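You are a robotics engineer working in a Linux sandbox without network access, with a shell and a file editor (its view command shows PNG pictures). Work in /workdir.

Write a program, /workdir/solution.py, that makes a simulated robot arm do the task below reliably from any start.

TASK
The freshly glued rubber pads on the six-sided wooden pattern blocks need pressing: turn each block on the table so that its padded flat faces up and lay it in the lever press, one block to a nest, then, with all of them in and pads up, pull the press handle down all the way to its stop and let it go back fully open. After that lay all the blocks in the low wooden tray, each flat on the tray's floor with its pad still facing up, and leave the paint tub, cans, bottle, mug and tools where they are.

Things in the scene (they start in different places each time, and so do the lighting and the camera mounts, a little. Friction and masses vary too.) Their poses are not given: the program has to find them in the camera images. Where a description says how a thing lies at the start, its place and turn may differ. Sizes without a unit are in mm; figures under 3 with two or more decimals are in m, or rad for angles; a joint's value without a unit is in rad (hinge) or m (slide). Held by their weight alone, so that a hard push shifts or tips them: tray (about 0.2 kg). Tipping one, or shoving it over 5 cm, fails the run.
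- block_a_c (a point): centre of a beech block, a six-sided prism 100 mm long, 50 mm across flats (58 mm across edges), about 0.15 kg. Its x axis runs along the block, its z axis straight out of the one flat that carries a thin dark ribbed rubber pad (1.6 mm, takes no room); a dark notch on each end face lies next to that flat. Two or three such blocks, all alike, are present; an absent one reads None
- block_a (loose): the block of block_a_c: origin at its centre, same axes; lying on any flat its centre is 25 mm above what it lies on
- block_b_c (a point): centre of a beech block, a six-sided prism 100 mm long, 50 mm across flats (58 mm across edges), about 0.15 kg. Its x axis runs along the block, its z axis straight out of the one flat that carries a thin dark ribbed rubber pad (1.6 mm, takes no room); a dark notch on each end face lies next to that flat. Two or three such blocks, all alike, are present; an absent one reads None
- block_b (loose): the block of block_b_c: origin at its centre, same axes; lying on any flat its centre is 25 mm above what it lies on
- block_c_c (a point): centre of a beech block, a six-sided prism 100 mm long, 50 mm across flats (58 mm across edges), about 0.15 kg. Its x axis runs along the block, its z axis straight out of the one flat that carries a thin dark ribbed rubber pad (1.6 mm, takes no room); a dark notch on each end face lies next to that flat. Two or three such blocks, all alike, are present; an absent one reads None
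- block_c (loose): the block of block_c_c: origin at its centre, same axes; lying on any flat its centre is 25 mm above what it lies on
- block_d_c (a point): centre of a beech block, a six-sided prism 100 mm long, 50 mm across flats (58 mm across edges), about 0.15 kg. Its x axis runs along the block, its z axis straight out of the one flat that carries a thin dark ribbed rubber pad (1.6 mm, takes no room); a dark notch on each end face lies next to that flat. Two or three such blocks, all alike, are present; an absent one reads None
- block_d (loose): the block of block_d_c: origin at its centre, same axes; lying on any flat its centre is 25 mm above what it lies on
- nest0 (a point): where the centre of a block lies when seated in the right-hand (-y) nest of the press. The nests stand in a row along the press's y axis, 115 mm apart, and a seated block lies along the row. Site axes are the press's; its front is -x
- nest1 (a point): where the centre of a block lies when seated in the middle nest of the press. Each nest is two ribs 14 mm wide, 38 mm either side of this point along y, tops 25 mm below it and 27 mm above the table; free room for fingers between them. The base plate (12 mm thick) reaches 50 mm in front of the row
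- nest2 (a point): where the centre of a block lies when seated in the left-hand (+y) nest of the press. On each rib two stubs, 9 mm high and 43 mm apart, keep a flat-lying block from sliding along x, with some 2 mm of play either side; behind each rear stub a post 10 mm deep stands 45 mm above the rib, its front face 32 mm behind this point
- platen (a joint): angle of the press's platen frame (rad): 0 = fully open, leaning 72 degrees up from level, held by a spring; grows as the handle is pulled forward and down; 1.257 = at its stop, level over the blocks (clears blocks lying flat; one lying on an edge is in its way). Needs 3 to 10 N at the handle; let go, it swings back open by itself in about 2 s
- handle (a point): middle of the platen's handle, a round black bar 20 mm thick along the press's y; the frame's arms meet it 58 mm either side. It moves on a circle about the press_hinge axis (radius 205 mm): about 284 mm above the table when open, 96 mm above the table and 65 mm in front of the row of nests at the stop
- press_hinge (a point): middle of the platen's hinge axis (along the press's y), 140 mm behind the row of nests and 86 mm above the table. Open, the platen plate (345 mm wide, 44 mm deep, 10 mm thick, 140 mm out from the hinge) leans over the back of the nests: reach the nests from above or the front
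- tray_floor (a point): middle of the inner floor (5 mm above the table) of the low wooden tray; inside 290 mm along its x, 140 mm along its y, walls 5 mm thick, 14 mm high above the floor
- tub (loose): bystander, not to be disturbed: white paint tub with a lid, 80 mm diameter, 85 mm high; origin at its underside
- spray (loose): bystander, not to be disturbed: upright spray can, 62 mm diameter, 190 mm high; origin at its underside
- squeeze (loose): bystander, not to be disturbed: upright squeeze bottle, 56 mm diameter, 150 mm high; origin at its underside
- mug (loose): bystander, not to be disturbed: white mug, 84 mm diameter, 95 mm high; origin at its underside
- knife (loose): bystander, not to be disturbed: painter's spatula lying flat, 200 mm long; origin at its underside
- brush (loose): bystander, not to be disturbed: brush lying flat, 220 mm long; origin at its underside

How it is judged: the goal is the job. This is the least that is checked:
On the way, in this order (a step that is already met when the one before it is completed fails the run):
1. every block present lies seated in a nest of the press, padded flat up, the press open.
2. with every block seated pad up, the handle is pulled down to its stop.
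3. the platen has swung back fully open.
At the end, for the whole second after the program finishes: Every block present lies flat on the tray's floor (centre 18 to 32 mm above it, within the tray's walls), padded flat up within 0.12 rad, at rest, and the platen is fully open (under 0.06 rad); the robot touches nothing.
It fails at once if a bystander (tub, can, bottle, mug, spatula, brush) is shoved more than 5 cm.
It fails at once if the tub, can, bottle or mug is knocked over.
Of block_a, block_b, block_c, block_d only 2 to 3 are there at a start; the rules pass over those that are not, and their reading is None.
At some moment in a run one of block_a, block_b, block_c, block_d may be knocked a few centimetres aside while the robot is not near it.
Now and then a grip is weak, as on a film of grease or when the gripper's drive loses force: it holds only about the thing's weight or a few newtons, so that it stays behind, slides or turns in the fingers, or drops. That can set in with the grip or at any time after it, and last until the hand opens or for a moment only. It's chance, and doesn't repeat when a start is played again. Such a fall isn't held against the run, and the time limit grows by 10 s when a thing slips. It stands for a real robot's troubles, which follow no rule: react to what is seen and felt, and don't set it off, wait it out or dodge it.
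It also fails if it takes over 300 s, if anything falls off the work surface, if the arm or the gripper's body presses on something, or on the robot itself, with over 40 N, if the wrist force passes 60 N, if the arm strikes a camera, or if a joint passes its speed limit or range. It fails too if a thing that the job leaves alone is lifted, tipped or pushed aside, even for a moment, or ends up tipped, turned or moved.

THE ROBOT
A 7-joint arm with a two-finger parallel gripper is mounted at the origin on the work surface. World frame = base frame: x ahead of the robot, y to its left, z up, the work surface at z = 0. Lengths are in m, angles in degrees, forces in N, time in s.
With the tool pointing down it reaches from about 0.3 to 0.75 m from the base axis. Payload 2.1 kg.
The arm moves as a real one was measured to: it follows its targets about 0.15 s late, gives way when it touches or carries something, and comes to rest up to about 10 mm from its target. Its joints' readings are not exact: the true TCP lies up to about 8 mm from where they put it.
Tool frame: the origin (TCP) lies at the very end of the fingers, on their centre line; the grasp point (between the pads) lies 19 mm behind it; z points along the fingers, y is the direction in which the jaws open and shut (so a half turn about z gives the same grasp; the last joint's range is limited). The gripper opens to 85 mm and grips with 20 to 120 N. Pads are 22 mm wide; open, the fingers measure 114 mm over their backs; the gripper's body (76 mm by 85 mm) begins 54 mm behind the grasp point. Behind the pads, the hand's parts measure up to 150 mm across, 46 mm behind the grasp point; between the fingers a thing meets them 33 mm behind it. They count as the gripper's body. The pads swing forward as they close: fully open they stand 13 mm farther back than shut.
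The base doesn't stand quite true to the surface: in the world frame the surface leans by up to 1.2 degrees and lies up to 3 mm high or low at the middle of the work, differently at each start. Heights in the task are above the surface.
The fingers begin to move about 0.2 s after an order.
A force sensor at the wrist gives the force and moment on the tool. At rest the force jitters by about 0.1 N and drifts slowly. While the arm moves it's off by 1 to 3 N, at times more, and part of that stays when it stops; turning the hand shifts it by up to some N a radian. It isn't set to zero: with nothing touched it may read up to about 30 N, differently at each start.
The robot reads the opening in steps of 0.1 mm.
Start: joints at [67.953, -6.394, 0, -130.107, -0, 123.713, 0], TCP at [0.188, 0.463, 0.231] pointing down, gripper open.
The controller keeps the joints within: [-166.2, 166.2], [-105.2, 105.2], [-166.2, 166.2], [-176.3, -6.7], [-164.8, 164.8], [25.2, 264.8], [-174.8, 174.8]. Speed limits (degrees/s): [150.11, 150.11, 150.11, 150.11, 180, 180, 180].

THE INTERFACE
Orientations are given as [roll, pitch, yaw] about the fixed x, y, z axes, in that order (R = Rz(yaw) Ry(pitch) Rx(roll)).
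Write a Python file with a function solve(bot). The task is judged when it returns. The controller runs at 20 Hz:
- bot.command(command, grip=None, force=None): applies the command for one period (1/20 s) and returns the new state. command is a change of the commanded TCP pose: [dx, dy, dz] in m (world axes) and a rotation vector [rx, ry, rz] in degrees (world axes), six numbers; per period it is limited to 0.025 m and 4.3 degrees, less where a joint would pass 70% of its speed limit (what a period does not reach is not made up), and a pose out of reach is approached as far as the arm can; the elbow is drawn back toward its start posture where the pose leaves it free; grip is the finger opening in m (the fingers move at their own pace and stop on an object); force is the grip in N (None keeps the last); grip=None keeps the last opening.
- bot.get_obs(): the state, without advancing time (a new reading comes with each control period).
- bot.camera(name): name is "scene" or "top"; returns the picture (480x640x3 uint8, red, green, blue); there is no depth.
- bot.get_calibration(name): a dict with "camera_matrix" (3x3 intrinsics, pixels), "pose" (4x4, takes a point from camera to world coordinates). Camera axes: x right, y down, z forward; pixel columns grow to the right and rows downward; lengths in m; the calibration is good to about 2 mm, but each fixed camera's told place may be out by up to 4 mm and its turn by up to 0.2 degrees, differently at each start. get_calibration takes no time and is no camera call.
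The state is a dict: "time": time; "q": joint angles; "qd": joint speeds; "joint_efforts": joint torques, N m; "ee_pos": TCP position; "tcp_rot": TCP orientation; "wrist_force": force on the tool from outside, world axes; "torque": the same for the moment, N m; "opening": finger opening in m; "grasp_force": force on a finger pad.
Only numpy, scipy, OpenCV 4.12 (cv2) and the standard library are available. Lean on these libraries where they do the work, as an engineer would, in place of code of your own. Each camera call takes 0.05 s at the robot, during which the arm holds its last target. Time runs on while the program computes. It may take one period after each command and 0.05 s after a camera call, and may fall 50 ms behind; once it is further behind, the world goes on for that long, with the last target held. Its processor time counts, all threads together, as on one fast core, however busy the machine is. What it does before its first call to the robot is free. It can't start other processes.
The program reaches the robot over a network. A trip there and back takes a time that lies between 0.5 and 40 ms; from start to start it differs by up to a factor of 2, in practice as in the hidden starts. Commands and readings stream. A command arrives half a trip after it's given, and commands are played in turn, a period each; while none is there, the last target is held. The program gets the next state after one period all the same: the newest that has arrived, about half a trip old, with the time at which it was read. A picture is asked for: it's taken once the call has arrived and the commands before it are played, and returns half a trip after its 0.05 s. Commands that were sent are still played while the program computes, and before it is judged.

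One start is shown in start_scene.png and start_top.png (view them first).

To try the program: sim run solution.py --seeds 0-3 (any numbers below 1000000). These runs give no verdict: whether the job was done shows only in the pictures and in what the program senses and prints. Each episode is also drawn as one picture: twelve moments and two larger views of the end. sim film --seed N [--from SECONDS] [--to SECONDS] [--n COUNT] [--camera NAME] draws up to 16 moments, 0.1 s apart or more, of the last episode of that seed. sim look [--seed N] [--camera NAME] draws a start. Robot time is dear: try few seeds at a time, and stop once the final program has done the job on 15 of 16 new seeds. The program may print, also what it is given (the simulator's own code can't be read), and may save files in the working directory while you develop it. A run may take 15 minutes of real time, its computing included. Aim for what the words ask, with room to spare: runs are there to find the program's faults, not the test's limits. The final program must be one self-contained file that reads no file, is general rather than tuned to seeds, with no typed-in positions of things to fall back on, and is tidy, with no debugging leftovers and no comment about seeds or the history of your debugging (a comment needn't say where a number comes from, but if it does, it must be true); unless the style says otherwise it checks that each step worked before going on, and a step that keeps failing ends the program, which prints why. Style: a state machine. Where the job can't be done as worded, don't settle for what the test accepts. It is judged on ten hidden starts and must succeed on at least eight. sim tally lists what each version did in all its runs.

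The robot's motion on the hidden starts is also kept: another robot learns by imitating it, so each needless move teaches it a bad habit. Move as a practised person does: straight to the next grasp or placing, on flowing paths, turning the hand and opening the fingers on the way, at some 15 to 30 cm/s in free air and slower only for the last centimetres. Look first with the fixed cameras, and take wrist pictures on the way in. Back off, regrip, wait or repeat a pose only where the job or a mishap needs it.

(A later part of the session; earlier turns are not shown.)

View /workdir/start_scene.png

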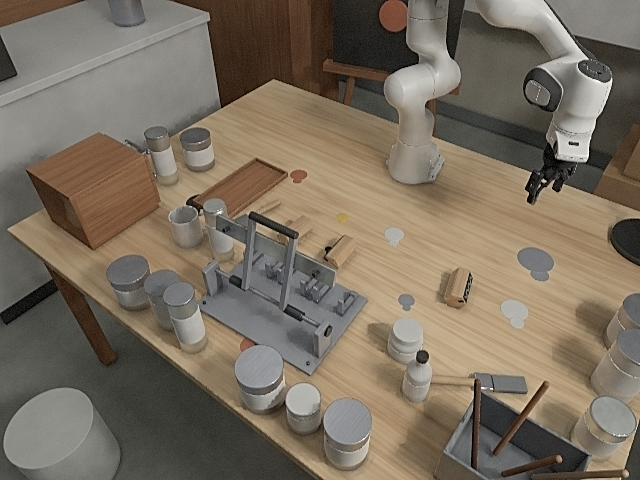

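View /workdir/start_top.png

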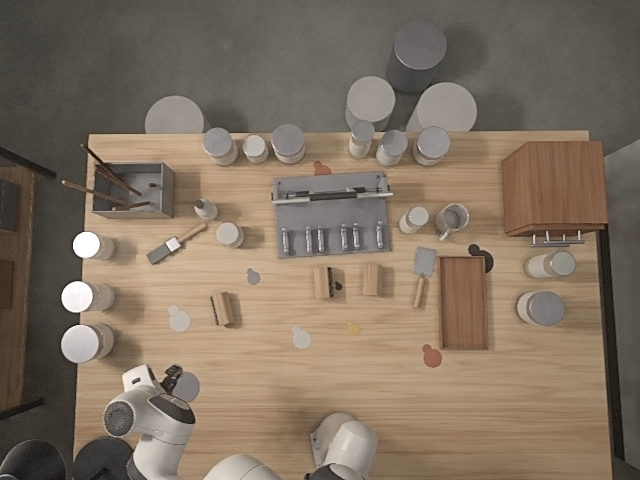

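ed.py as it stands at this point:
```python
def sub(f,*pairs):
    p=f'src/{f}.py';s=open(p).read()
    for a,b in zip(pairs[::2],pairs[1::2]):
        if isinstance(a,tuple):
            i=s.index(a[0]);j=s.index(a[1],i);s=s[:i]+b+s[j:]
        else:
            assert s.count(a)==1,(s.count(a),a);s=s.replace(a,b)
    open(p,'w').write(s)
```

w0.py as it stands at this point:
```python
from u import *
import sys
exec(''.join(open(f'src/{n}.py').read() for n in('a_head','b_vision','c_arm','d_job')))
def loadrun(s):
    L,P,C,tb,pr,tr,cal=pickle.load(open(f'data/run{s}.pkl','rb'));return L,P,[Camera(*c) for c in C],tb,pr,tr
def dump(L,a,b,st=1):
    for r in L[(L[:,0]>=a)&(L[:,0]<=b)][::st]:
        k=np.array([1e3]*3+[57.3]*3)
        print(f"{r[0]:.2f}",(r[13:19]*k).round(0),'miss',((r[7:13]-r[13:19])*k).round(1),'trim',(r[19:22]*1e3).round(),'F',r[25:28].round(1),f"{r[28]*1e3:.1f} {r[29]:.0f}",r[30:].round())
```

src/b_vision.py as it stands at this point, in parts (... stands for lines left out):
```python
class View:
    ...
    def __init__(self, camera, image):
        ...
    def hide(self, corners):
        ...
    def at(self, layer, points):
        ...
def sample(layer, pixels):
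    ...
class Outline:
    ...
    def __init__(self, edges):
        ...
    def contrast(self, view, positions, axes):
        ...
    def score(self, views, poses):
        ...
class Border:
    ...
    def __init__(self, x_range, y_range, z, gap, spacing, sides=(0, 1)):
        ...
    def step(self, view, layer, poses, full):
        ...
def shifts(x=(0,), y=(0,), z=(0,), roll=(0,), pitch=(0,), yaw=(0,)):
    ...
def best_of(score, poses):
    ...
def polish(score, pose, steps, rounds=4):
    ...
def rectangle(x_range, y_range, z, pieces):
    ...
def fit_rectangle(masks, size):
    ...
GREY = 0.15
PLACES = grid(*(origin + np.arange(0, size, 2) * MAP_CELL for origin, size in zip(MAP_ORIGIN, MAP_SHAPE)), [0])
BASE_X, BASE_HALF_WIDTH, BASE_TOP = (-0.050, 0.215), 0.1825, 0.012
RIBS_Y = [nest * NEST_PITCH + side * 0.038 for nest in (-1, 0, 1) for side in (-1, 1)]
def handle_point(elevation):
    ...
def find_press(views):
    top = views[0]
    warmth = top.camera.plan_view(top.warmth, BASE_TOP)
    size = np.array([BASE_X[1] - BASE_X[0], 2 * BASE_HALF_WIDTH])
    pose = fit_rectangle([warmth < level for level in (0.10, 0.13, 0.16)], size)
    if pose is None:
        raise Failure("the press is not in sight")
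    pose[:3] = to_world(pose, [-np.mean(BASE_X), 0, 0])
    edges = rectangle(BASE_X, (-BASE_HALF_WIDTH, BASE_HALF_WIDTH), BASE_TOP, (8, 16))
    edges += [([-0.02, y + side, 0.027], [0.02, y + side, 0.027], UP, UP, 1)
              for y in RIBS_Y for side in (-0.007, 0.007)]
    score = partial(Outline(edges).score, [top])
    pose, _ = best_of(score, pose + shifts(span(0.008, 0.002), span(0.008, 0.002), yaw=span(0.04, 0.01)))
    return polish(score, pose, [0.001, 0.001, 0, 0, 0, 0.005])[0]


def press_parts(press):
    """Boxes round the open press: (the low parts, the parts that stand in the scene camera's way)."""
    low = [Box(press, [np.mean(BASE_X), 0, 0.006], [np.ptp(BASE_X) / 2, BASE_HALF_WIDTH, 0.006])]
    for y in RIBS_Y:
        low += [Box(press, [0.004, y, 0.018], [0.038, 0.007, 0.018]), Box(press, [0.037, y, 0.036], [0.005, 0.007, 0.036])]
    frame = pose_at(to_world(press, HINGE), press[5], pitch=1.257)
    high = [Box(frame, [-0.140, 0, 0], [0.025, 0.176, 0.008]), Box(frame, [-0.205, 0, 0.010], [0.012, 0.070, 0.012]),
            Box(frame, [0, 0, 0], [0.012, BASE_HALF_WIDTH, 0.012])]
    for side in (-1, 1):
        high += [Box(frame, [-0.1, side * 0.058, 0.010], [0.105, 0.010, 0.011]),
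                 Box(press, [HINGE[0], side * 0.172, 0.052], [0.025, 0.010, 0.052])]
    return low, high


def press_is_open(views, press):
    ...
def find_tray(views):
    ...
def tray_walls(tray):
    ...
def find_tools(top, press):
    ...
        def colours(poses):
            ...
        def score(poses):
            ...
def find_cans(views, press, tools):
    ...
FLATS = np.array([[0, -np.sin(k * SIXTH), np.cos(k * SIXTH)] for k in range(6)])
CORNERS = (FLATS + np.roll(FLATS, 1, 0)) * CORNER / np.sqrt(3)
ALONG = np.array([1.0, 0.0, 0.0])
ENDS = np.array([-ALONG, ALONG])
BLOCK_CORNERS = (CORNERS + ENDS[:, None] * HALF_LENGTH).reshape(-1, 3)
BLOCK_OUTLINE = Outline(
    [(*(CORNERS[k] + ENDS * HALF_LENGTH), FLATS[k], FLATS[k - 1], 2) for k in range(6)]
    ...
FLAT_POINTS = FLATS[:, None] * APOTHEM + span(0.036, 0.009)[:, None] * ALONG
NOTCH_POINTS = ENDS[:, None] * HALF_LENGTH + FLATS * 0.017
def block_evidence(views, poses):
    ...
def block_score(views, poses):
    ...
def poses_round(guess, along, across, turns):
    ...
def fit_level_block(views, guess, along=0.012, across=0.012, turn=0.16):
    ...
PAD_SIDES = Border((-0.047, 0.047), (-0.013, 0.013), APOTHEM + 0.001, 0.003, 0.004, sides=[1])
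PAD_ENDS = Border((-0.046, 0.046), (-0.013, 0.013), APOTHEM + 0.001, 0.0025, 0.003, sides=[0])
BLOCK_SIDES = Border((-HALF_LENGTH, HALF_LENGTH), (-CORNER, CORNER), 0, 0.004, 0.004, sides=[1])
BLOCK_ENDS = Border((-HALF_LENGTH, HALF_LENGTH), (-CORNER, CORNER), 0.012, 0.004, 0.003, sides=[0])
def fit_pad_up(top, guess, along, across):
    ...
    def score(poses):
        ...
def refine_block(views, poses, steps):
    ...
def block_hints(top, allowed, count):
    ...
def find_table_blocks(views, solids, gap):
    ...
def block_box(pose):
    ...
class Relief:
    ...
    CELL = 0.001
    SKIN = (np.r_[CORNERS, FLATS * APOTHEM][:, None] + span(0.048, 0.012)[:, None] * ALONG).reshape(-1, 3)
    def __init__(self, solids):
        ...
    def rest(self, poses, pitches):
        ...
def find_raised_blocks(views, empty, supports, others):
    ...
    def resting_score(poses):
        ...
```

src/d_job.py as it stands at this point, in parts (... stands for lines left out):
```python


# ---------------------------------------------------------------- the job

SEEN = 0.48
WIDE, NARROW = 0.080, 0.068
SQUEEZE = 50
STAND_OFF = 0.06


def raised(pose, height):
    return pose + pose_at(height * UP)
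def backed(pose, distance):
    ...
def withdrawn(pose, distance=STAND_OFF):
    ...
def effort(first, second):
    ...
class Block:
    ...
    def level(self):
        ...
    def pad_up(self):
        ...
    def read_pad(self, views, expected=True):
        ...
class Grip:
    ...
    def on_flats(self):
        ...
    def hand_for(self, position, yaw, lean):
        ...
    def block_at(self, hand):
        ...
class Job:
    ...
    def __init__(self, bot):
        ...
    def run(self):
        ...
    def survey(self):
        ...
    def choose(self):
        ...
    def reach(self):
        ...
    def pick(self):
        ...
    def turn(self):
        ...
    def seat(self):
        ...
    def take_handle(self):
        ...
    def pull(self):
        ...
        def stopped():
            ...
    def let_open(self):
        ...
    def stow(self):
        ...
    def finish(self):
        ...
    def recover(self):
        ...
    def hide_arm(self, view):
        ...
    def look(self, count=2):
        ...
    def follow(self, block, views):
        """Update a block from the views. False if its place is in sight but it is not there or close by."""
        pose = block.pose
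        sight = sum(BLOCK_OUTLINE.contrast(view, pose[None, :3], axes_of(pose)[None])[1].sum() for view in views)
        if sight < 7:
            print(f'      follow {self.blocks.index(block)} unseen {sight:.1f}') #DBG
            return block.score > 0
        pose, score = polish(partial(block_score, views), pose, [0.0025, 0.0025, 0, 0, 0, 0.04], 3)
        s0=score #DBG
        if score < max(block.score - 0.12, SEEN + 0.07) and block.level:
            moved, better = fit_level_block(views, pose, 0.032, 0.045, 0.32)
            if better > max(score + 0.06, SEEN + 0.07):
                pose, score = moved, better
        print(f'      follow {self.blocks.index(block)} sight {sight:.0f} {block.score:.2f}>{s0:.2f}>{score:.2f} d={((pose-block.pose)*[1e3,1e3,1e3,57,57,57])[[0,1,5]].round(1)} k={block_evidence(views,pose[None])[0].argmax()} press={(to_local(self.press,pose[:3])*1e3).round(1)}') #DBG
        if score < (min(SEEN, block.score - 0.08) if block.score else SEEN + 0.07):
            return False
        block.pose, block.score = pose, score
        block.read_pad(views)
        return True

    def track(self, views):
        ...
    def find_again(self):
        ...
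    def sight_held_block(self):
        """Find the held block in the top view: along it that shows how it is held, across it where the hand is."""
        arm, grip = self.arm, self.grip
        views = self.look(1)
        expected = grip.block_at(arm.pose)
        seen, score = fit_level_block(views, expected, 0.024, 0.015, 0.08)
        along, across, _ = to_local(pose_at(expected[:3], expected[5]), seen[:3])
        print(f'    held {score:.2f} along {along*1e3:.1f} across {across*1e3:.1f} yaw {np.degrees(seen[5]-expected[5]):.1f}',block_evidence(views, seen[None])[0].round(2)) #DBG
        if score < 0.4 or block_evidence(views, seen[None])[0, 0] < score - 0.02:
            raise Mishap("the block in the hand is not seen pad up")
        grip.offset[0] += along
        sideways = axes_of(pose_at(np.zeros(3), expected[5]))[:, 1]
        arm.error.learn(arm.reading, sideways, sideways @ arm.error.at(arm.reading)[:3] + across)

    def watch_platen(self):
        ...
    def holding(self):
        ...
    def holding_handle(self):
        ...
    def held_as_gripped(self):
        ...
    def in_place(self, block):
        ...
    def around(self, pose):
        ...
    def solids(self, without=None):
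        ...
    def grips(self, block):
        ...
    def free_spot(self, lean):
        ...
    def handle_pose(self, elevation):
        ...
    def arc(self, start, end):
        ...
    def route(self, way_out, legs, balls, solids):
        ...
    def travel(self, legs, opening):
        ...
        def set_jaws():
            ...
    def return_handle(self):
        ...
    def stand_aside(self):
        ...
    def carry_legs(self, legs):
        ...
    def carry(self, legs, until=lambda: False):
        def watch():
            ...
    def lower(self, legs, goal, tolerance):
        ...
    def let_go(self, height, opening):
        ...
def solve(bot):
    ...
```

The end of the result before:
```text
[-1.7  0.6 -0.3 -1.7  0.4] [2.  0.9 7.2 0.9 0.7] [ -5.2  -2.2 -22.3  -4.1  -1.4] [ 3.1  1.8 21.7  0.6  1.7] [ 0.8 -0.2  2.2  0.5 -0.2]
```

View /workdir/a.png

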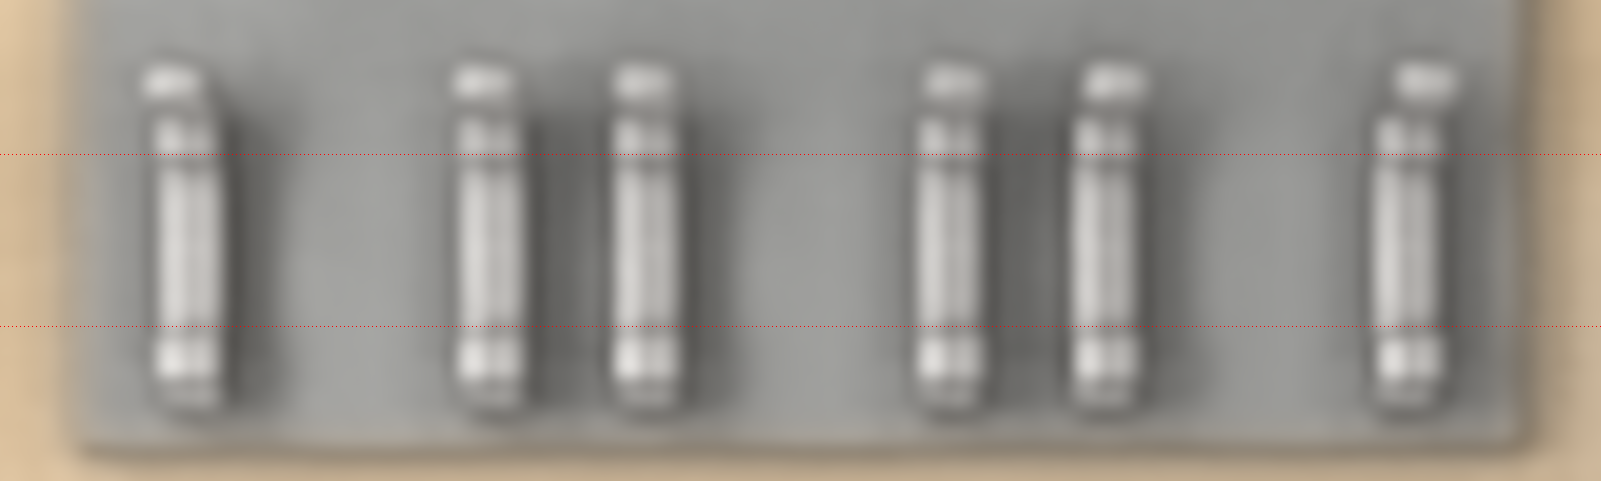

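```bash
cd /workdir; rm -f a.png; python3 - <<'E'
from ed import sub
sub('b_vision',("    edges = rectangle(BASE_X","def press_parts"),'''    bar = handle_point(HANDLE_OPEN)
    base = Border(BASE_X, (-BASE_HALF_WIDTH, BASE_HALF_WIDTH), BASE_TOP, 0.005, 0.008)
    handle = Border(bar[0] + np.array([-0.01, 0.01]), (-0.05, 0.05), bar[2], 0.003, 0.005, sides=[0])

    def score(poses):
        return base.step(top, top.warmth, poses, 0.3) + 0.3 * handle.step(top, top.light, poses, 1.0)
    pose, _ = best_of(score, pose + shifts(span(0.009, 0.003), span(0.009, 0.003), yaw=span(0.04, 0.02)))
    return polish(score, pose, [0.002, 0.002, 0, 0, 0, 0.01], 6)[0]


''')
sub('d_job',("        views = self.look(1)\n        expected","        grip.offset[0] +="),'''        top, = self.look(1)
        expected = grip.block_at(arm.pose)
        seen, score = fit_pad_up(top, expected, 0.024, 0.0175)
        along, across, _ = to_local(pose_at(expected[:3], expected[5]), seen[:3])
        print(f'    held {score:.2f} along {along*1e3:.1f} across {across*1e3:.1f} yaw {np.degrees(seen[5]-expected[5]):.1f}') #DBG
        if score < PAD_SEEN:
            raise Mishap("the block in the hand is not seen pad up")
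''',
"SEEN = 0.48\n","SEEN, PAD_SEEN = 0.48, 0.4\n",
'''        pose, score = polish(partial(block_score''','''        if block.pad_up and abs(pose[2] - NEST_HEIGHT) < 0.005:
            if views[0].at(views[0].clear, to_world(pose, PAD_SIDES.points)).mean() < 0.2:
                return block.score > 0
            seated, score = fit_pad_up(views[0], pose, 0.009, 0.0075)
            print(f'      seated {self.blocks.index(block)} {score:.2f} press={(to_local(self.press,seated[:3])*1e3).round(1)} yaw {np.degrees(wrap(seated[5]-self.press[5]-np.pi/2,np.pi)):.1f}') #DBG
            if score > PAD_SEEN:
                block.pose = seated
            return score > PAD_SEEN
        pose, score = polish(partial(block_score''')
E
cat > w2.py <<'E'
from w0 import *
L,P,C,tb,pr,tr=loadrun(1);pr=find_press([View(C[0],P[0][2][0])]);ims=[]
for st,pose,im in P[1:]:
    if pose[0]<.53:continue
    v=View(C[0],im[0]);rd=L[np.argmin(abs(L[:,0]-st['time'])),13:19]
    draw_rods(v.clear,v.camera,placed_rods(pose,gripper_rods(st['opening'])+WRIST_RODS)+arm_rods(np.radians(st['q'])),0,.003)
    g=pose_at(pose[:3],pose[5]);t=time.time();p,s=fit_pad_up(v,g,.024,.0175);t=time.time()-t
    print(round(st['time'],1),round(s,2),((p-rd)[[0,1,5]]*[1e3,1e3,57]).round(1),(to_local(pr,p[:3])*1e3).round(1),round(t,3),[round(float(b.step(v,l,p[None],f)[0]),2) for b,l,f in((PAD_SIDES,v.light,.8),(PAD_ENDS,v.light,.8),(BLOCK_SIDES,v.warmth,-.2),(BLOCK_ENDS,v.warmth,-.2))])
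    v.image=v.image.copy();v.image[...,2]=np.where(v.clear>0,v.image[...,2],np.minimum(v.image[...,2].astype(int)+60,255))
    ims.append(crop(v,p[:3],[to_world(p,b.points) for b in(PAD_SIDES,PAD_ENDS,BLOCK_SIDES,BLOCK_ENDS)],r=26,z=8))
sheet(ims,4,'a.png')
dump(L,8,11.2,2);print();dump(L,19.5,27.4,2)
E
python3 w2.py
```

View /workdir/a.png

```text
14.4 0.6 [-4.1 -4.9  0. ] [-15.6 107.   93.3] 0.007 [0.8, 0.7, 0.24, 0.42]
15.9 0.46 [-5.8 -6.7  1.8] [ -3.4 113.2  49.7] 0.007 [0.56, 0.62, 0.2, 0.36]
25.9 0.59 [-4.7 -0.   0.7] [-13.   -0.1  92.8] 0.007 [0.82, 0.71, 0.22, 0.36]
27.3 0.48 [-10.5  -3.5   1.6] [-1.3  2.5 57.2] 0.006 [0.61, 0.64, 0.24, 0.31]
30.0 0.57 [-4.   1.2  1.4] [-7.1  0.1 89. ] 0.007 [0.8, 0.66, 0.25, 0.31]
38.8 0.55 [-5.4  4.3  2.2] [-6.4  3.9 90.9] 0.007 [0.76, 0.72, 0.22, 0.29]
47.4 0.55 [-5.2  3.6  1.8] [-7.1  3.  92.2] 0.007 [0.78, 0.66, 0.23, 0.3]
56.1 0.58 [-6.  10.5  1.8] [-7.3  8.7 97.6] 0.007 [0.83, 0.66, 0.23, 0.3]
64.8 0.57 [-7.8 18.6  2.2] [-7.9 17.5 96.9] 0.006 [0.86, 0.71, 0.19, 0.19]
73.6 0.56 [-6.3 17.1  2.2] [-7.8 15.  98.3] 0.006 [0.83, 0.68, 0.2, 0.25]
8.07 [425. 387.  33.  30.  -0.  14.] miss [-1.4 -3.  -2.  -0.2  0.3 -0.1] trim [1. 8. 2.] F [-0.3 -7.5 -3.9] 79.9 0 [  14.   26.   22. -127.   49.  154.  -24.]
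8.18 [425. 387.  32.  30.  -0.  14.] miss [-1.3 -2.9 -1.8 -0.2  0.2 -0.1] trim [0. 7. 1.] F [-0.2 -7.5 -3.9] 79.9 0 [  14.   26.   22. -127.   49.  154.  -24.]
8.28 [425. 387.  32.  30.  -0.  14.] miss [-1.2 -2.9 -1.5 -0.5  0.2 -0.1] trim [0. 6. 1.] F [-0.2 -7.6 -3.8] 79.9 0 [  14.   26.   22. -127.   49.  154.  -24.]
8.38 [424. 388.  32.  30.  -0.  14.] miss [-0.7 -3.5 -0.9 -1.4  0.2 -0.2] trim [-0.  5.  0.] F [-0.2 -8.3 -3.6] 79.9 0 [  14.   26.   22. -127.   49.  154.  -24.]
8.47 [423. 389.  31.  29.   0.  14.] miss [ 0.1 -4.4  1.4 -2.  -0.2 -0.6] trim [-0.  4.  0.] F [ 0.2 -8.4 -4.7] 79.9 0 [  16.   26.   21. -127.   46.  154.  -21.]
8.57 [423. 391.  29.  25.   1.  14.] miss [ 0.7 -6.   4.5 -1.9 -0.8 -0.9] trim [-0.  3.  1.] F [ 0.8 -8.  -4.6] 79.9 0 [  20.   26.   18. -127.   40.  154.  -14.]
8.68 [422. 393.  30.  20.   1.  14.] miss [ 1.2 -8.6  5.4 -1.4 -0.8 -1. ] trim [-0.  1.  2.] F [ 0.1 -7.7 -4.7] 79.9 0 [  25.   26.   14. -126.   32.  154.   -6.]
8.78 [421. 396.  33.  15.   0.  14.] miss [  1.6 -11.2   3.9  -0.9  -0.1  -0.8] trim [ 0. -0.  4.] F [ 0.3 -7.3 -3.4] 79.9 0 [  31.   25.   10. -126.   24.  154.    4.]
8.88 [419. 397.  36.  10.  -0.  14.] miss [  3.5 -11.6   1.5  -0.7   0.2  -0.6] trim [ 1. -2.  5.] F [-0.4 -7.6 -3.3] 79.9 0 [  36.   24.    5. -125.   16.  152.   13.]
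8.97 [417. 395.  39.   5.  -0.  13.] miss [ 5.3 -9.2 -0.9 -0.6  0.  -0.4] trim [ 2. -3.  5.] F [-0.3 -7.4 -4.1] 79.9 0 [  41.   24.    1. -124.    9.  149.   21.]
9.07 [415. 391.  44.  -1.   0.  13.] miss [ 7.2 -4.8 -5.1 -0.7 -0.4 -0.2] trim [ 4. -5.  5.] F [-0.4 -7.5 -2.9] 79.9 0 [  46.   24.   -3. -122.    2.  144.   29.]
9.18 [414. 389.  47.  -7.   1.  13.] miss [ 8.6 -1.4 -8.9 -0.8 -0.6  0. ] trim [ 5. -6.  3.] F [-0.  -6.7 -2.1] 79.9 0 [  50.   25.   -5. -119.   -3.  139.   35.]
9.28 [413. 388.  46. -12.   1.  12.] miss [ 8.5  0.5 -8.5 -0.8 -0.6  0.2] trim [ 7. -6.  2.] F [-0.6 -6.1 -1.9] 79.9 0 [  53.   27.   -7. -116.   -8.  134.   40.]
9.38 [415. 387.  41. -17.   0.  12.] miss [ 6.7  1.5 -4.  -0.6 -0.5  0.4] trim [ 8. -6.  0.] F [-1.2 -6.8 -2.7] 79.9 0 [  56.   29.   -9. -112.  -11.  130.   43.]
9.47 [418. 387.  36. -20.   0.  12.] miss [ 3.4  2.2  1.1 -0.4 -0.3  0.4] trim [10. -6. -1.] F [-0.9 -6.2 -3.3] 79.9 0 [  57.   32.  -10. -109.  -13.  127.   45.]
9.57 [422. 387.  32. -23.   0.  12.] miss [-0.5  2.6  4.3 -0.3 -0.1  0.4] trim [10. -5. -0.] F [-0.4 -5.6 -2.6] 79.9 0 [  58.   34.  -10. -107.  -14.  125.   47.]
9.68 [425. 387.  31. -24.  -0.  12.] miss [-3.7  2.5  4.6 -0.2 -0.   0.4] trim [10. -4.  1.] F [ 0.  -6.4 -3.2] 79.9 0 [  59.   35.  -11. -105.  -15.  123.   47.]
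9.78 [427. 388.  33. -26.  -0.  12.] miss [-5.2  1.9  2.6 -0.2  0.   0.4] trim [ 9. -3.  2.] F [-0.3 -6.6 -2.5] 79.9 0 [  59.   36.  -11. -104.  -15.  122.   47.]
9.88 [426. 389.  35. -26.   0.  12.] miss [-4.7  1.1  0.  -0.3 -0.   0.3] trim [ 7. -3.  3.] F [-0.1 -6.5 -2.4] 79.9 0 [  59.   36.  -11. -103.  -16.  121.   48.]
9.97 [425. 389.  37. -27.   0.  12.] miss [-3.   0.7 -1.8 -0.3 -0.1  0.2] trim [ 6. -3.  3.] F [-0.4 -6.4 -2.8] 79.9 0 [  60.   36.  -11. -103.  -16.  120.   48.]
10.07 [423. 389.  37. -28.   0.  12.] miss [-1.1  0.4 -2.1 -0.2 -0.1  0.2] trim [ 5. -3.  2.] F [-0.  -6.4 -2.4] 79.9 0 [  60.   36.  -11. -103.  -16.  119.   49.]
10.18 [421. 389.  35. -28.   0.  12.] miss [ 0.3  0.4 -1.3 -0.1 -0.1  0.1] trim [ 5. -2.  2.] F [-0.3 -6.2 -2.3] 79.9 0 [  60.   37.  -11. -102.  -17.  118.   49.]
10.28 [421. 389.  33. -29.   0.  12.] miss [ 0.7  0.5 -0.3 -0.1 -0.1  0.1] trim [ 5. -2.  1.] F [-0.3 -6.7 -2.3] 79.9 0 [  61.   37.  -11. -102.  -17.  118.   49.]
10.38 [421. 388.  31. -30.   0.  12.] miss [ 0.3  0.5  0.5 -0.  -0.   0.1] trim [ 5. -2.  1.] F [-0.2 -6.3 -2.5] 79.9 0 [  61.   38.  -11. -101.  -17.  118.   49.]
10.47 [422. 388.  29. -30.   0.  12.] miss [-0.4  0.5  0.7  0.  -0.   0.1] trim [ 5. -2.  2.] F [-0.  -6.4 -2.6] 79.9 0 [  61.   38.  -11. -101.  -17.  118.   50.]
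10.57 [423. 387.  27. -30.   0.  12.] miss [-0.8  0.9  0.3  0.1 -0.   0.1] trim [ 5. -2.  2.] F [-1.2 -4.8  1.2] 80.1 3 [  61.   38.  -11. -101.  -17.  118.   50.]
10.68 [423. 387.  27. -30.   0.  12.] miss [-0.1 -0.2 -0.2  0.1 -0.   0.1] trim [ 5. -2.  2.] F [-1.2 -6.5 -1.1] 80.1 1 [  61.   38.  -11. -101.  -17.  118.   50.]
10.78 [424. 387.  28. -30.  -0.  12.] miss [-1.  -0.5  1.4  0.1  0.1  0.1] trim [ 5. -2.  2.] F [-0.6 -6.  -2.6] 80.1 0 [  61.   38.  -11. -101.  -18.  117.   50.]
10.88 [425. 387.  29. -30.  -0.  12.] miss [-2.1 -0.6  1.2  0.1  0.2  0.1] trim [ 5. -2.  2.] F [-0.3 -6.3 -2.4] 67.4 0 [  61.   38.  -11. -101.  -18.  117.   50.]
10.97 [425. 387.  29. -30.  -0.  12.] miss [-2.2 -0.4  1.2  0.1  0.2  0.1] trim [ 5. -2.  2.] F [-0.4 -6.3 -2.5] 52.8 0 [  61.   38.  -11. -101.  -18.  117.   50.]
11.07 [426. 387.  31. -30.  -0.  12.] miss [-2.9 -0.3 -0.3  0.3  0.2  0.1] trim [ 4. -2.  2.] F [-0.3 -6.4 -3.3] 49.1 53 [  61.   38.  -11. -101.  -18.  117.   50.]
11.18 [426. 387.  30. -30.  -0.  12.] miss [-2.9 -0.2 -0.   0.3  0.2  0.1] trim [ 3. -2.  2.] F [-0.4 -6.4 -4.1] 49.1 53 [  61.   38.  -11. -101.  -18.  117.   50.]

19.58 [377. 219.  86.  30.  -0. -10.] miss [ 1.2 -0.3 -2.1 -0.1  0.2 -0.1] trim [-3.  2.  7.] F [-0.6 -7.4 -4. ] 79.9 0 [  25.   -2.   -1. -155.   71.  154.  -30.]
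19.68 [377. 218.  86.  30.  -0. -10.] miss [ 1.1 -0.2 -2.1 -0.1  0.2 -0.1] trim [-3.  2.  7.] F [-0.8 -7.3 -4. ] 79.9 0 [  25.   -2.   -1. -155.   71.  154.  -30.]
19.78 [377. 219.  86.  30.  -0. -10.] miss [ 1.4  0.2 -3.6 -0.2  0.2 -0. ] trim [-2.  2.  6.] F [-0.5 -7.5 -3.8] 79.9 0 [  25.   -2.   -1. -155.   71.  154.  -30.]
19.88 [377. 219.  85.  30.  -0. -10.] miss [ 2.3  1.8 -6.9 -0.5  0.2  0.1] trim [-2.  2.  5.] F [-0.4 -7.2 -3.3] 79.9 0 [  25.   -2.   -1. -155.   72.  154.  -31.]
19.98 [375. 220.  81.  31.  -0. -10.] miss [ 4.8  4.7 -9.6 -0.8  0.   0.1] trim [-1.  3.  3.] F [-1.7 -7.9 -3.3] 79.9 0 [  25.   -1.   -0. -155.   74.  154.  -32.]
20.08 [373. 224.  74.  31.   0. -10.] miss [  7.4   4.8 -10.2  -1.   -0.4  -0.1] trim [0. 4. 2.] F [-1.8 -7.4 -3.6] 79.9 0 [  26.    1.   -0. -154.   76.  154.  -34.]
20.18 [373. 231.  66.  31.   1.  -9.] miss [ 8.1  1.5 -9.  -1.2 -0.8 -0.4] trim [2. 5. 0.] F [-1.1 -7.1 -3.4] 79.9 0 [  26.    3.    0. -153.   78.  154.  -36.]
20.28 [375. 238.  57.  31.   1.  -9.] miss [ 6.9 -2.5 -6.4 -1.3 -1.1 -0.6] trim [ 3.  6. -1.] F [-1.1 -6.6 -4.1] 79.9 0 [  26.    5.    1. -152.   79.  154.  -37.]
20.38 [378. 242.  50.  31.   1.  -9.] miss [ 4.3 -4.2 -2.8 -1.  -1.  -0.5] trim [ 5.  5. -3.] F [-0.2 -7.3 -3.9] 79.9 0 [  26.    7.    1. -150.   81.  154.  -38.]
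20.48 [381. 243.  44.  31.   1.  -9.] miss [ 1.9 -4.   0.  -0.6 -0.7 -0.3] trim [ 6.  3. -4.] F [-0.6 -7.  -4.5] 79.9 0 [  27.    8.    2. -150.   82.  155.  -39.]
20.58 [383. 243.  41.  30.   0. -10.] miss [ 0.3 -2.8  1.3 -0.3 -0.4 -0.1] trim [ 6.  2. -3.] F [-1.1 -7.6 -4. ] 79.9 0 [  27.    9.    2. -149.   83.  156.  -40.]
20.68 [384. 243.  39.  30.   0. -10.] miss [-0.9 -1.4  1.1 -0.3 -0.2 -0. ] trim [ 6.  2. -3.] F [-1.  -7.4 -3.6] 79.9 0 [  27.    9.    2. -149.   84.  156.  -41.]
20.78 [385. 243.  38.  30.   0. -10.] miss [-1.3 -0.4  0.2 -0.3 -0.1  0. ] trim [ 6.  1. -3.] F [-0.9 -7.5 -3.6] 79.9 0 [  27.   10.    2. -149.   84.  156.  -41.]
20.88 [385. 244.  37.  30.   0. -10.] miss [-1.2  0.1 -0.8 -0.3 -0.   0. ] trim [ 6.  1. -3.] F [-1.1 -7.7 -3.8] 79.9 0 [  27.   10.    2. -148.   85.  156.  -42.]
20.98 [384. 245.  35.  30.   0. -10.] miss [-0.7  0.1 -1.4 -0.3 -0.  -0. ] trim [ 5.  1. -3.] F [-0.7 -7.3 -3.8] 79.9 0 [  27.   10.    2. -148.   85.  157.  -42.]
21.08 [384. 246.  33.  30.   0. -10.] miss [-0.1 -0.  -1.4 -0.2 -0.  -0. ] trim [ 5.  1. -3.] F [-1.  -7.5 -3.9] 79.9 0 [  27.   11.    2. -148.   86.  157.  -42.]
21.18 [383. 246.  30.  30.   0. -10.] miss [ 0.3 -0.2 -1.  -0.1 -0.  -0. ] trim [ 5.  1. -4.] F [-1.  -7.1 -4.3] 79.9 0 [  27.   11.    2. -148.   86.  157.  -43.]
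21.28 [383. 247.  27.  30.   0. -10.] miss [ 0.4 -0.1 -0.5 -0.1 -0.  -0. ] trim [ 5.  1. -4.] F [-0.7 -7.1 -4.1] 79.9 0 [  27.   12.    2. -148.   87.  157.  -44.]
21.38 [384. 247.  26.  30.   0. -10.] miss [-0.2  0.  -0.1 -0.1 -0.   0.3] trim [ 5.  1. -4.] F [ -8.4 -11.8  11.9] 80.1 8 [  27.   12.    2. -148.   88.  157.  -44.]
21.48 [384. 247.  26.  30.  -0. -10.] miss [-0.4  0.   1.3 -0.2  0.   0.4] trim [ 5.  1. -4.] F [-5.5 -9.6  4.6] 80.1 4 [  27.   12.    2. -148.   88.  157.  -44.]
21.58 [385. 246.  26.  30.  -0. -10.] miss [-1.5  0.9  2.3  0.   0.2  0.5] trim [ 5.  1. -4.] F [ -4.7 -13.    6.4] 74.3 5 [  27.   12.    2. -148.   88.  157.  -44.]
21.68 [387. 244.  27.  30.  -1. -10.] miss [-3.5  2.7  2.1  0.3  0.6  0.7] trim [ 5.  1. -4.] F [-2.9 -1.7  4.9] 60.2 5 [  27.   12.    2. -147.   88.  158.  -44.]
21.78 [390. 250.  30.  30.  -1. -10.] miss [-6.1 -3.  -0.9 -0.1  0.9  0.3] trim [ 4.  2. -3.] F [ 0.1 -5.2 -4.6] 49.1 52 [  27.   12.    3. -147.   88.  158.  -44.]
21.88 [389. 250.  29.  30.  -1. -10.] miss [-5.6 -3.4 -0.6 -0.1  0.9  0.2] trim [ 3.  1. -4.] F [-0.6 -7.3  0.9] 49.1 53 [  27.   12.    3. -147.   88.  158.  -44.]
21.98 [389. 250.  29.  30.  -1. -10.] miss [-5.5 -3.4 -0.  -0.1  0.9  0.2] trim [ 2. -0. -4.] F [-0.7 -7.2  0.7] 49.1 53 [  27.   12.    3. -147.   88.  158.  -44.]
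22.08 [389. 250.  29.  30.  -1. -10.] miss [-5.  -3.1  2.9 -0.   0.8  0.1] trim [ 0. -1. -4.] F [ 0.6 -6.1 -2.2] 49.1 53 [  27.   12.    3. -147.   88.  158.  -44.]
22.18 [389. 250.  30.  30.  -1. -10.] miss [-3.7 -2.   9.9  0.4  0.5 -0.3] trim [-1. -2. -2.] F [-1.1 -7.1 -6.7] 49.1 52 [  27.   12.    3. -147.   86.  158.  -42.]
22.28 [391. 249.  35.  29.  -0.  -9.] miss [-3.6 -0.7 16.7  0.7  0.  -0.6] trim [-2. -3. -1.] F [-0.9 -7.5 -6.9] 49.1 52 [  27.   11.    2. -147.   82.  158.  -39.]
22.38 [395. 250.  48.  28.  -0.  -9.] miss [-5.9 -1.2 16.5  0.4 -0.1 -0.6] trim [-4. -3.  1.] F [-0.2 -7.1 -5.9] 49.1 52 [  27.    9.    2. -148.   77.  158.  -34.]
22.48 [396. 251.  63.  28.  -1.  -9.] miss [-6.6 -2.4  6.2 -0.1  0.1 -0.3] trim [-5. -3.  2.] F [ 0.2 -7.2 -3.8] 49.1 52 [  27.    6.    2. -149.   74.  158.  -30.]
22.58 [391. 250.  69.  28.  -1. -10.] miss [-1.8 -1.1  0.5 -0.3  0.2 -0.1] trim [-6. -4.  3.] F [-0.6 -6.9 -5. ] 49.1 52 [  28.    5.    2. -150.   73.  158.  -29.]
22.68 [387. 247.  73.  27.  -1.  -9.] miss [ 2.5  1.7  5.4 -0.1 -0.2 -0.3] trim [-7. -4.  4.] F [-1.4 -8.7 -6.4] 49.1 52 [  28.    4.    2. -151.   69.  158.  -25.]
22.78 [389. 247.  81.  25.  -1.  -9.] miss [ 1.3  1.3  6.7  0.3 -0.3 -0.5] trim [-6. -3.  5.] F [-1.  -7.2 -6. ] 49.1 52 [  28.    2.    2. -151.   62.  158.  -18.]
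22.88 [394. 249.  94.  23.  -1.  -9.] miss [-2.6 -0.9  3.4  0.4  0.2 -0.4] trim [-6. -3.  7.] F [-0.4 -6.7 -5.6] 49.1 52 [  28.    0.    2. -151.   53.  158.  -10.]
22.98 [397. 250. 108.  21.  -2.  -8.] miss [-4.3 -3.4 -0.6  0.3  0.9 -0.1] trim [-7. -4.  7.] F [ 0.2 -6.9 -4.1] 49.1 52 [  28.   -2.    2. -151.   45.  157.   -3.]
23.08 [395. 250. 118.  19.  -2.  -7.] miss [-0.8 -5.6 -2.5  0.1  1.  -0.1] trim [-8. -5.  7.] F [-0.6 -5.7 -5.6] 49.1 52 [  28.   -3.    2. -151.   38.  156.    3.]
23.18 [394. 246. 125.  17.  -2.  -6.] miss [ 4.6 -4.5 -2.5 -0.   0.7 -0. ] trim [-8. -6.  6.] F [-0.8 -6.4 -5.2] 49.1 52 [  27.   -4.    2. -151.   32.  153.    6.]
23.28 [397. 237. 131.  15.  -1.  -3.] miss [ 7.2 -1.6 -2.6 -0.1  0.5  0.1] trim [-6. -7.  5.] F [-2.  -6.3 -4.6] 49.1 52 [  26.   -5.    1. -150.   27.  150.    8.]
23.38 [404. 225. 137.  13.  -1.   0.] miss [ 7.6  1.5 -4.7 -0.1  0.4  1. ] trim [-5. -8.  5.] F [-1.1 -6.9 -4.7] 49.1 52 [  25.   -5.    0. -148.   22.  147.    7.]
23.48 [413. 214. 142.  11.  -1.   4.] miss [ 7.7  3.8 -8.  -0.1  0.4  1.6] trim [-3. -7.  3.] F [-0.5 -7.8 -5.2] 49.1 52 [  24.   -5.   -0. -146.   18.  144.    5.]
23.58 [423. 202. 143.   9.  -1.  10.] miss [ 7.4  4.5 -8.8  0.   0.5  1.5] trim [-2. -6.  2.] F [-1.7 -7.6 -4. ] 49.1 52 [  24.   -3.   -1. -144.   15.  142.    1.]
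23.68 [434. 193. 141.   7.  -1.  15.] miss [ 6.4  3.9 -6.1  0.1  0.4  1.3] trim [-0. -4.  0.] F [-0.3 -7.  -4.8] 49.1 52 [  23.   -2.   -2. -141.   12.  140.   -3.]
23.78 [445. 184. 137.   6.  -1.  21.] miss [ 4.7  1.9 -2.2  0.2  0.2  0.9] trim [ 1. -3. -1.] F [ 0.2 -7.9 -4.6] 49.1 52 [  22.    1.   -2. -139.    9.  139.   -8.]
23.88 [457. 176. 134.   4.  -1.  27.] miss [ 2.7 -0.2  1.2  0.3  0.1  0.6] trim [ 3. -3. -2.] F [ 0.3 -6.3 -5.5] 49.1 52 [  22.    2.   -3. -137.    7.  139.  -13.]
23.98 [469. 167. 132.   2.  -1.  33.] miss [ 0.7 -1.4  3.1  0.3  0.   0.3] trim [ 3. -3. -1.] F [ 1.5 -5.7 -4.8] 49.1 52 [  21.    4.   -3. -136.    4.  138.  -18.]
24.08 [480. 156. 132.   1.  -0.  39.] miss [-0.4 -1.3  3.3  0.2 -0.1  0.2] trim [ 3. -4. -0.] F [ 0.3 -6.8 -5.3] 49.1 52 [  21.    5.   -3. -134.    2.  138.  -23.]
24.18 [489. 144. 133.  -1.  -0.  45.] miss [ 0.3 -0.2  2.3  0.  -0.4  0.2] trim [ 3. -4.  1.] F [ 0.6 -7.1 -4. ] 49.1 52 [  20.    5.   -3. -134.    0.  138.  -28.]
24.28 [497. 132. 134.  -2.   1.  50.] miss [ 2.7  1.4  0.5 -0.4 -0.9  0.2] trim [ 3. -4.  1.] F [ 1.5 -7.6 -4.8] 49.1 52 [  19.    6.   -4. -133.   -2.  138.  -34.]
24.38 [505. 121. 136.  -3.   1.  56.] miss [ 4.4  2.4 -1.3 -0.7 -1.1  0.2] trim [ 4. -3.  1.] F [ 0.2 -7.5 -5.1] 49.1 52 [  18.    6.   -4. -133.   -3.  139.  -39.]
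24.48 [516. 110. 137.  -5.   1.  62.] miss [ 3.5  2.3 -2.6 -0.7 -0.8  0.2] trim [ 6. -3.  1.] F [ 1.8 -6.7 -4.7] 49.1 52 [  17.    6.   -4. -133.   -5.  141.  -45.]
24.58 [527. 100. 137.  -7.   0.  67.] miss [ 1.5  1.9 -2.3 -0.6 -0.4  0.2] trim [ 7. -2.  0.] F [ 0.6 -6.5 -4.8] 49.1 52 [  16.    7.   -4. -133.   -5.  144.  -52.]
24.68 [539.  90. 135.  -8.  -0.  73.] miss [ 0.2  1.6 -0.6 -0.5 -0.1  0.2] trim [ 7. -2. -1.] F [ 1.6 -6.1 -4.9] 49.1 52 [  15.    7.   -5. -133.   -5.  147.  -58.]
24.78 [549.  79. 133. -10.  -0.  79.] miss [-0.9  2.2  1.  -0.4 -0.1  0.1] trim [ 7. -1. -1.] F [ 2.1 -6.1 -5.6] 49.1 52 [  13.    8.   -5. -134.   -5.  150.  -65.]
24.88 [558.  69. 129. -13.   0.  84.] miss [-1.7  3.8  1.8 -0.3 -0.3 -0.2] trim [ 7. -0. -0.] F [ 1.7 -6.6 -4.7] 49.1 52 [  12.    9.   -5. -135.   -5.  155.  -72.]
24.98 [565.  61. 124. -16.   1.  88.] miss [-2.   5.5  2.3 -0.2 -0.6 -0.4] trim [6. 1. 0.] F [ 2.1 -7.7 -5. ] 49.1 52 [  11.    9.   -4. -136.   -5.  160.  -77.]
25.08 [568.  58. 117. -18.   0.  91.] miss [-1.4  4.4  2.9 -0.4 -0.5 -0.5] trim [5. 2. 1.] F [ 2.  -7.  -3.6] 49.1 52 [  10.   10.   -4. -138.   -4.  165.  -82.]
25.18 [569.  59. 109. -21.   0.  93.] miss [-0.1  1.1  3.6 -0.4 -0.2 -0.6] trim [5. 4. 2.] F [ 1.6 -6.6 -4.6] 49.1 52 [   9.   11.   -3. -140.   -3.  171.  -84.]
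25.28 [568.  61. 102. -24.   0.  94.] miss [ 1.5 -2.2  4.3 -0.4 -0.  -0.7] trim [5. 4. 3.] F [ 0.8 -6.4 -4.7] 49.1 52 [   8.   12.   -2. -142.   -3.  177.  -85.]
25.38 [568.  62.  98. -26.  -0.  94.] miss [ 2.1 -3.7  4.2 -0.3  0.1 -0.5] trim [6. 3. 5.] F [ 0.1 -6.1 -5.1] 49.1 52 [   8.   13.   -2. -144.   -3.  181.  -85.]
25.48 [569.  63.  96. -27.  -0.  95.] miss [ 1.4 -4.7  2.7 -0.2  0.2 -0.4] trim [6. 2. 6.] F [ 0.5 -6.6 -5. ] 49.1 52 [   8.   13.   -2. -145.   -3.  184.  -86.]
25.58 [570.  63.  96. -29.  -0.  95.] miss [ 0.  -4.5  0.5 -0.1  0.3 -0.3] trim [7. 0. 6.] F [ 0.7 -6.3 -4.6] 49.1 52 [   8.   14.   -2. -145.   -3.  186.  -86.]
25.68 [572.  61.  97. -29.  -0.  95.] miss [-1.2 -3.2 -1.6 -0.1  0.2 -0.2] trim [ 7. -1.  6.] F [ 1.1 -6.5 -4.7] 49.1 52 [   8.   14.   -3. -145.   -3.  187.  -86.]
25.78 [572.  59.  98. -30.  -0.  95.] miss [-1.6 -1.6 -2.7 -0.2  0.1 -0.1] trim [ 6. -2.  6.] F [ 0.8 -6.4 -4.5] 49.1 52 [   8.   14.   -3. -145.   -3.  187.  -86.]
25.93 [571.  58.  97. -30.  -0.  95.] miss [-1.  -0.2 -2.3 -0.2  0.1 -0. ] trim [ 6. -2.  5.] F [ 0.8 -6.3 -4.4] 49.1 52 [   8.   14.   -3. -145.   -2.  188.  -86.]
26.03 [571.  58.  96. -30.  -0.  95.] miss [-0.5 -0.2 -1.5 -0.2  0.1 -0.1] trim [ 5. -2.  4.] F [ 0.9 -6.5 -4.2] 49.1 52 [   8.   14.   -3. -146.   -2.  188.  -86.]
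26.13 [571.  58.  95. -30.  -0.  95.] miss [ 0.3  0.2 -1.9 -0.2  0.1 -0. ] trim [ 5. -2.  4.] F [ 0.9 -6.6 -4.2] 49.1 52 [   8.   14.   -3. -146.   -2.  188.  -86.]
26.23 [570.  58.  92. -30.  -0.  95.] miss [ 2.4  1.2 -3.  -0.2  0.1 -0. ] trim [ 6. -2.  3.] F [ 1.3 -6.5 -3.9] 49.1 52 [   8.   15.   -3. -146.   -2.  189.  -86.]
26.33 [570.  57.  86. -30.  -0.  95.] miss [ 5.6  2.6 -3.4 -0.3  0.1 -0. ] trim [ 6. -2.  2.] F [ 0.8 -6.3 -4.1] 49.1 52 [   8.   16.   -3. -145.   -2.  190.  -86.]
26.43 [571.  57.  77. -30.  -0.  95.] miss [ 6.7  3.6 -2.2 -0.3  0.   0. ] trim [ 8. -1.  1.] F [ 0.4 -6.8 -4.9] 49.1 52 [   8.   17.   -3. -145.   -2.  191.  -86.]
26.53 [575.  59.  69. -30.  -0.  95.] miss [ 4.9  3.2  0.3 -0.2  0.  -0. ] trim [9. 0. 1.] F [ 0.3 -7.  -5. ] 49.1 52 [   8.   19.   -3. -144.   -2.  192.  -86.]
26.63 [579.  61.  63. -30.  -0.  95.] miss [ 1.8  1.6  1.8  0.   0.1 -0. ] trim [11.  1.  1.] F [ 0.9 -6.6 -4.6] 49.1 52 [   9.   20.   -3. -143.   -2.  193.  -86.]
26.73 [582.  62.  59. -30.  -0.  95.] miss [-0.6 -0.   2.9  0.1  0.1 -0. ] trim [11.  1.  2.] F [ 0.5 -6.6 -4.3] 49.1 52 [   9.   21.   -3. -143.   -1.  193.  -86.]
26.83 [584.  63.  59. -30.  -0.  95.] miss [-2.6 -0.8  1.   0.3  0.1 -0. ] trim [11.  1.  2.] F [-4.5 -7.6  2.4] 49.1 53 [   9.   22.   -3. -142.   -1.  193.  -87.]
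26.93 [584.  63.  59. -30.  -0.  95.] miss [-0.1  0.  -0.1  0.3  0.1 -0.1] trim [11.  1.  2.] F [-3.  -7.3  0.1] 49.1 53 [   9.   22.   -3. -142.   -1.  193.  -87.]
27.03 [584.  63.  59. -30.  -0.  95.] miss [-0.2 -0.  -0.1  0.3  0.1 -0.1] trim [11.  1.  2.] F [-2.7 -7.3 -1.9] 49.1 52 [   9.   22.   -3. -142.   -1.  193.  -87.]
27.13 [586.  64.  60. -31.  -0.  95.] miss [-2.2 -0.6 -1.5  0.5  0.1 -0.1] trim [11.  1.  2.] F [ 0.9 -6.7 -2.5] 62.2 0 [   9.   22.   -3. -142.   -1.  193.  -87.]
27.34 [589.  65.  62. -31.  -0.  95.] miss [-4.6 -1.7 -3.1  0.8  0.1 -0. ] trim [10.  1.  2.] F [ 0.9 -6.4 -2.7] 68.0 0 [   9.   22.   -3. -142.   -1.  193.  -87.]
```

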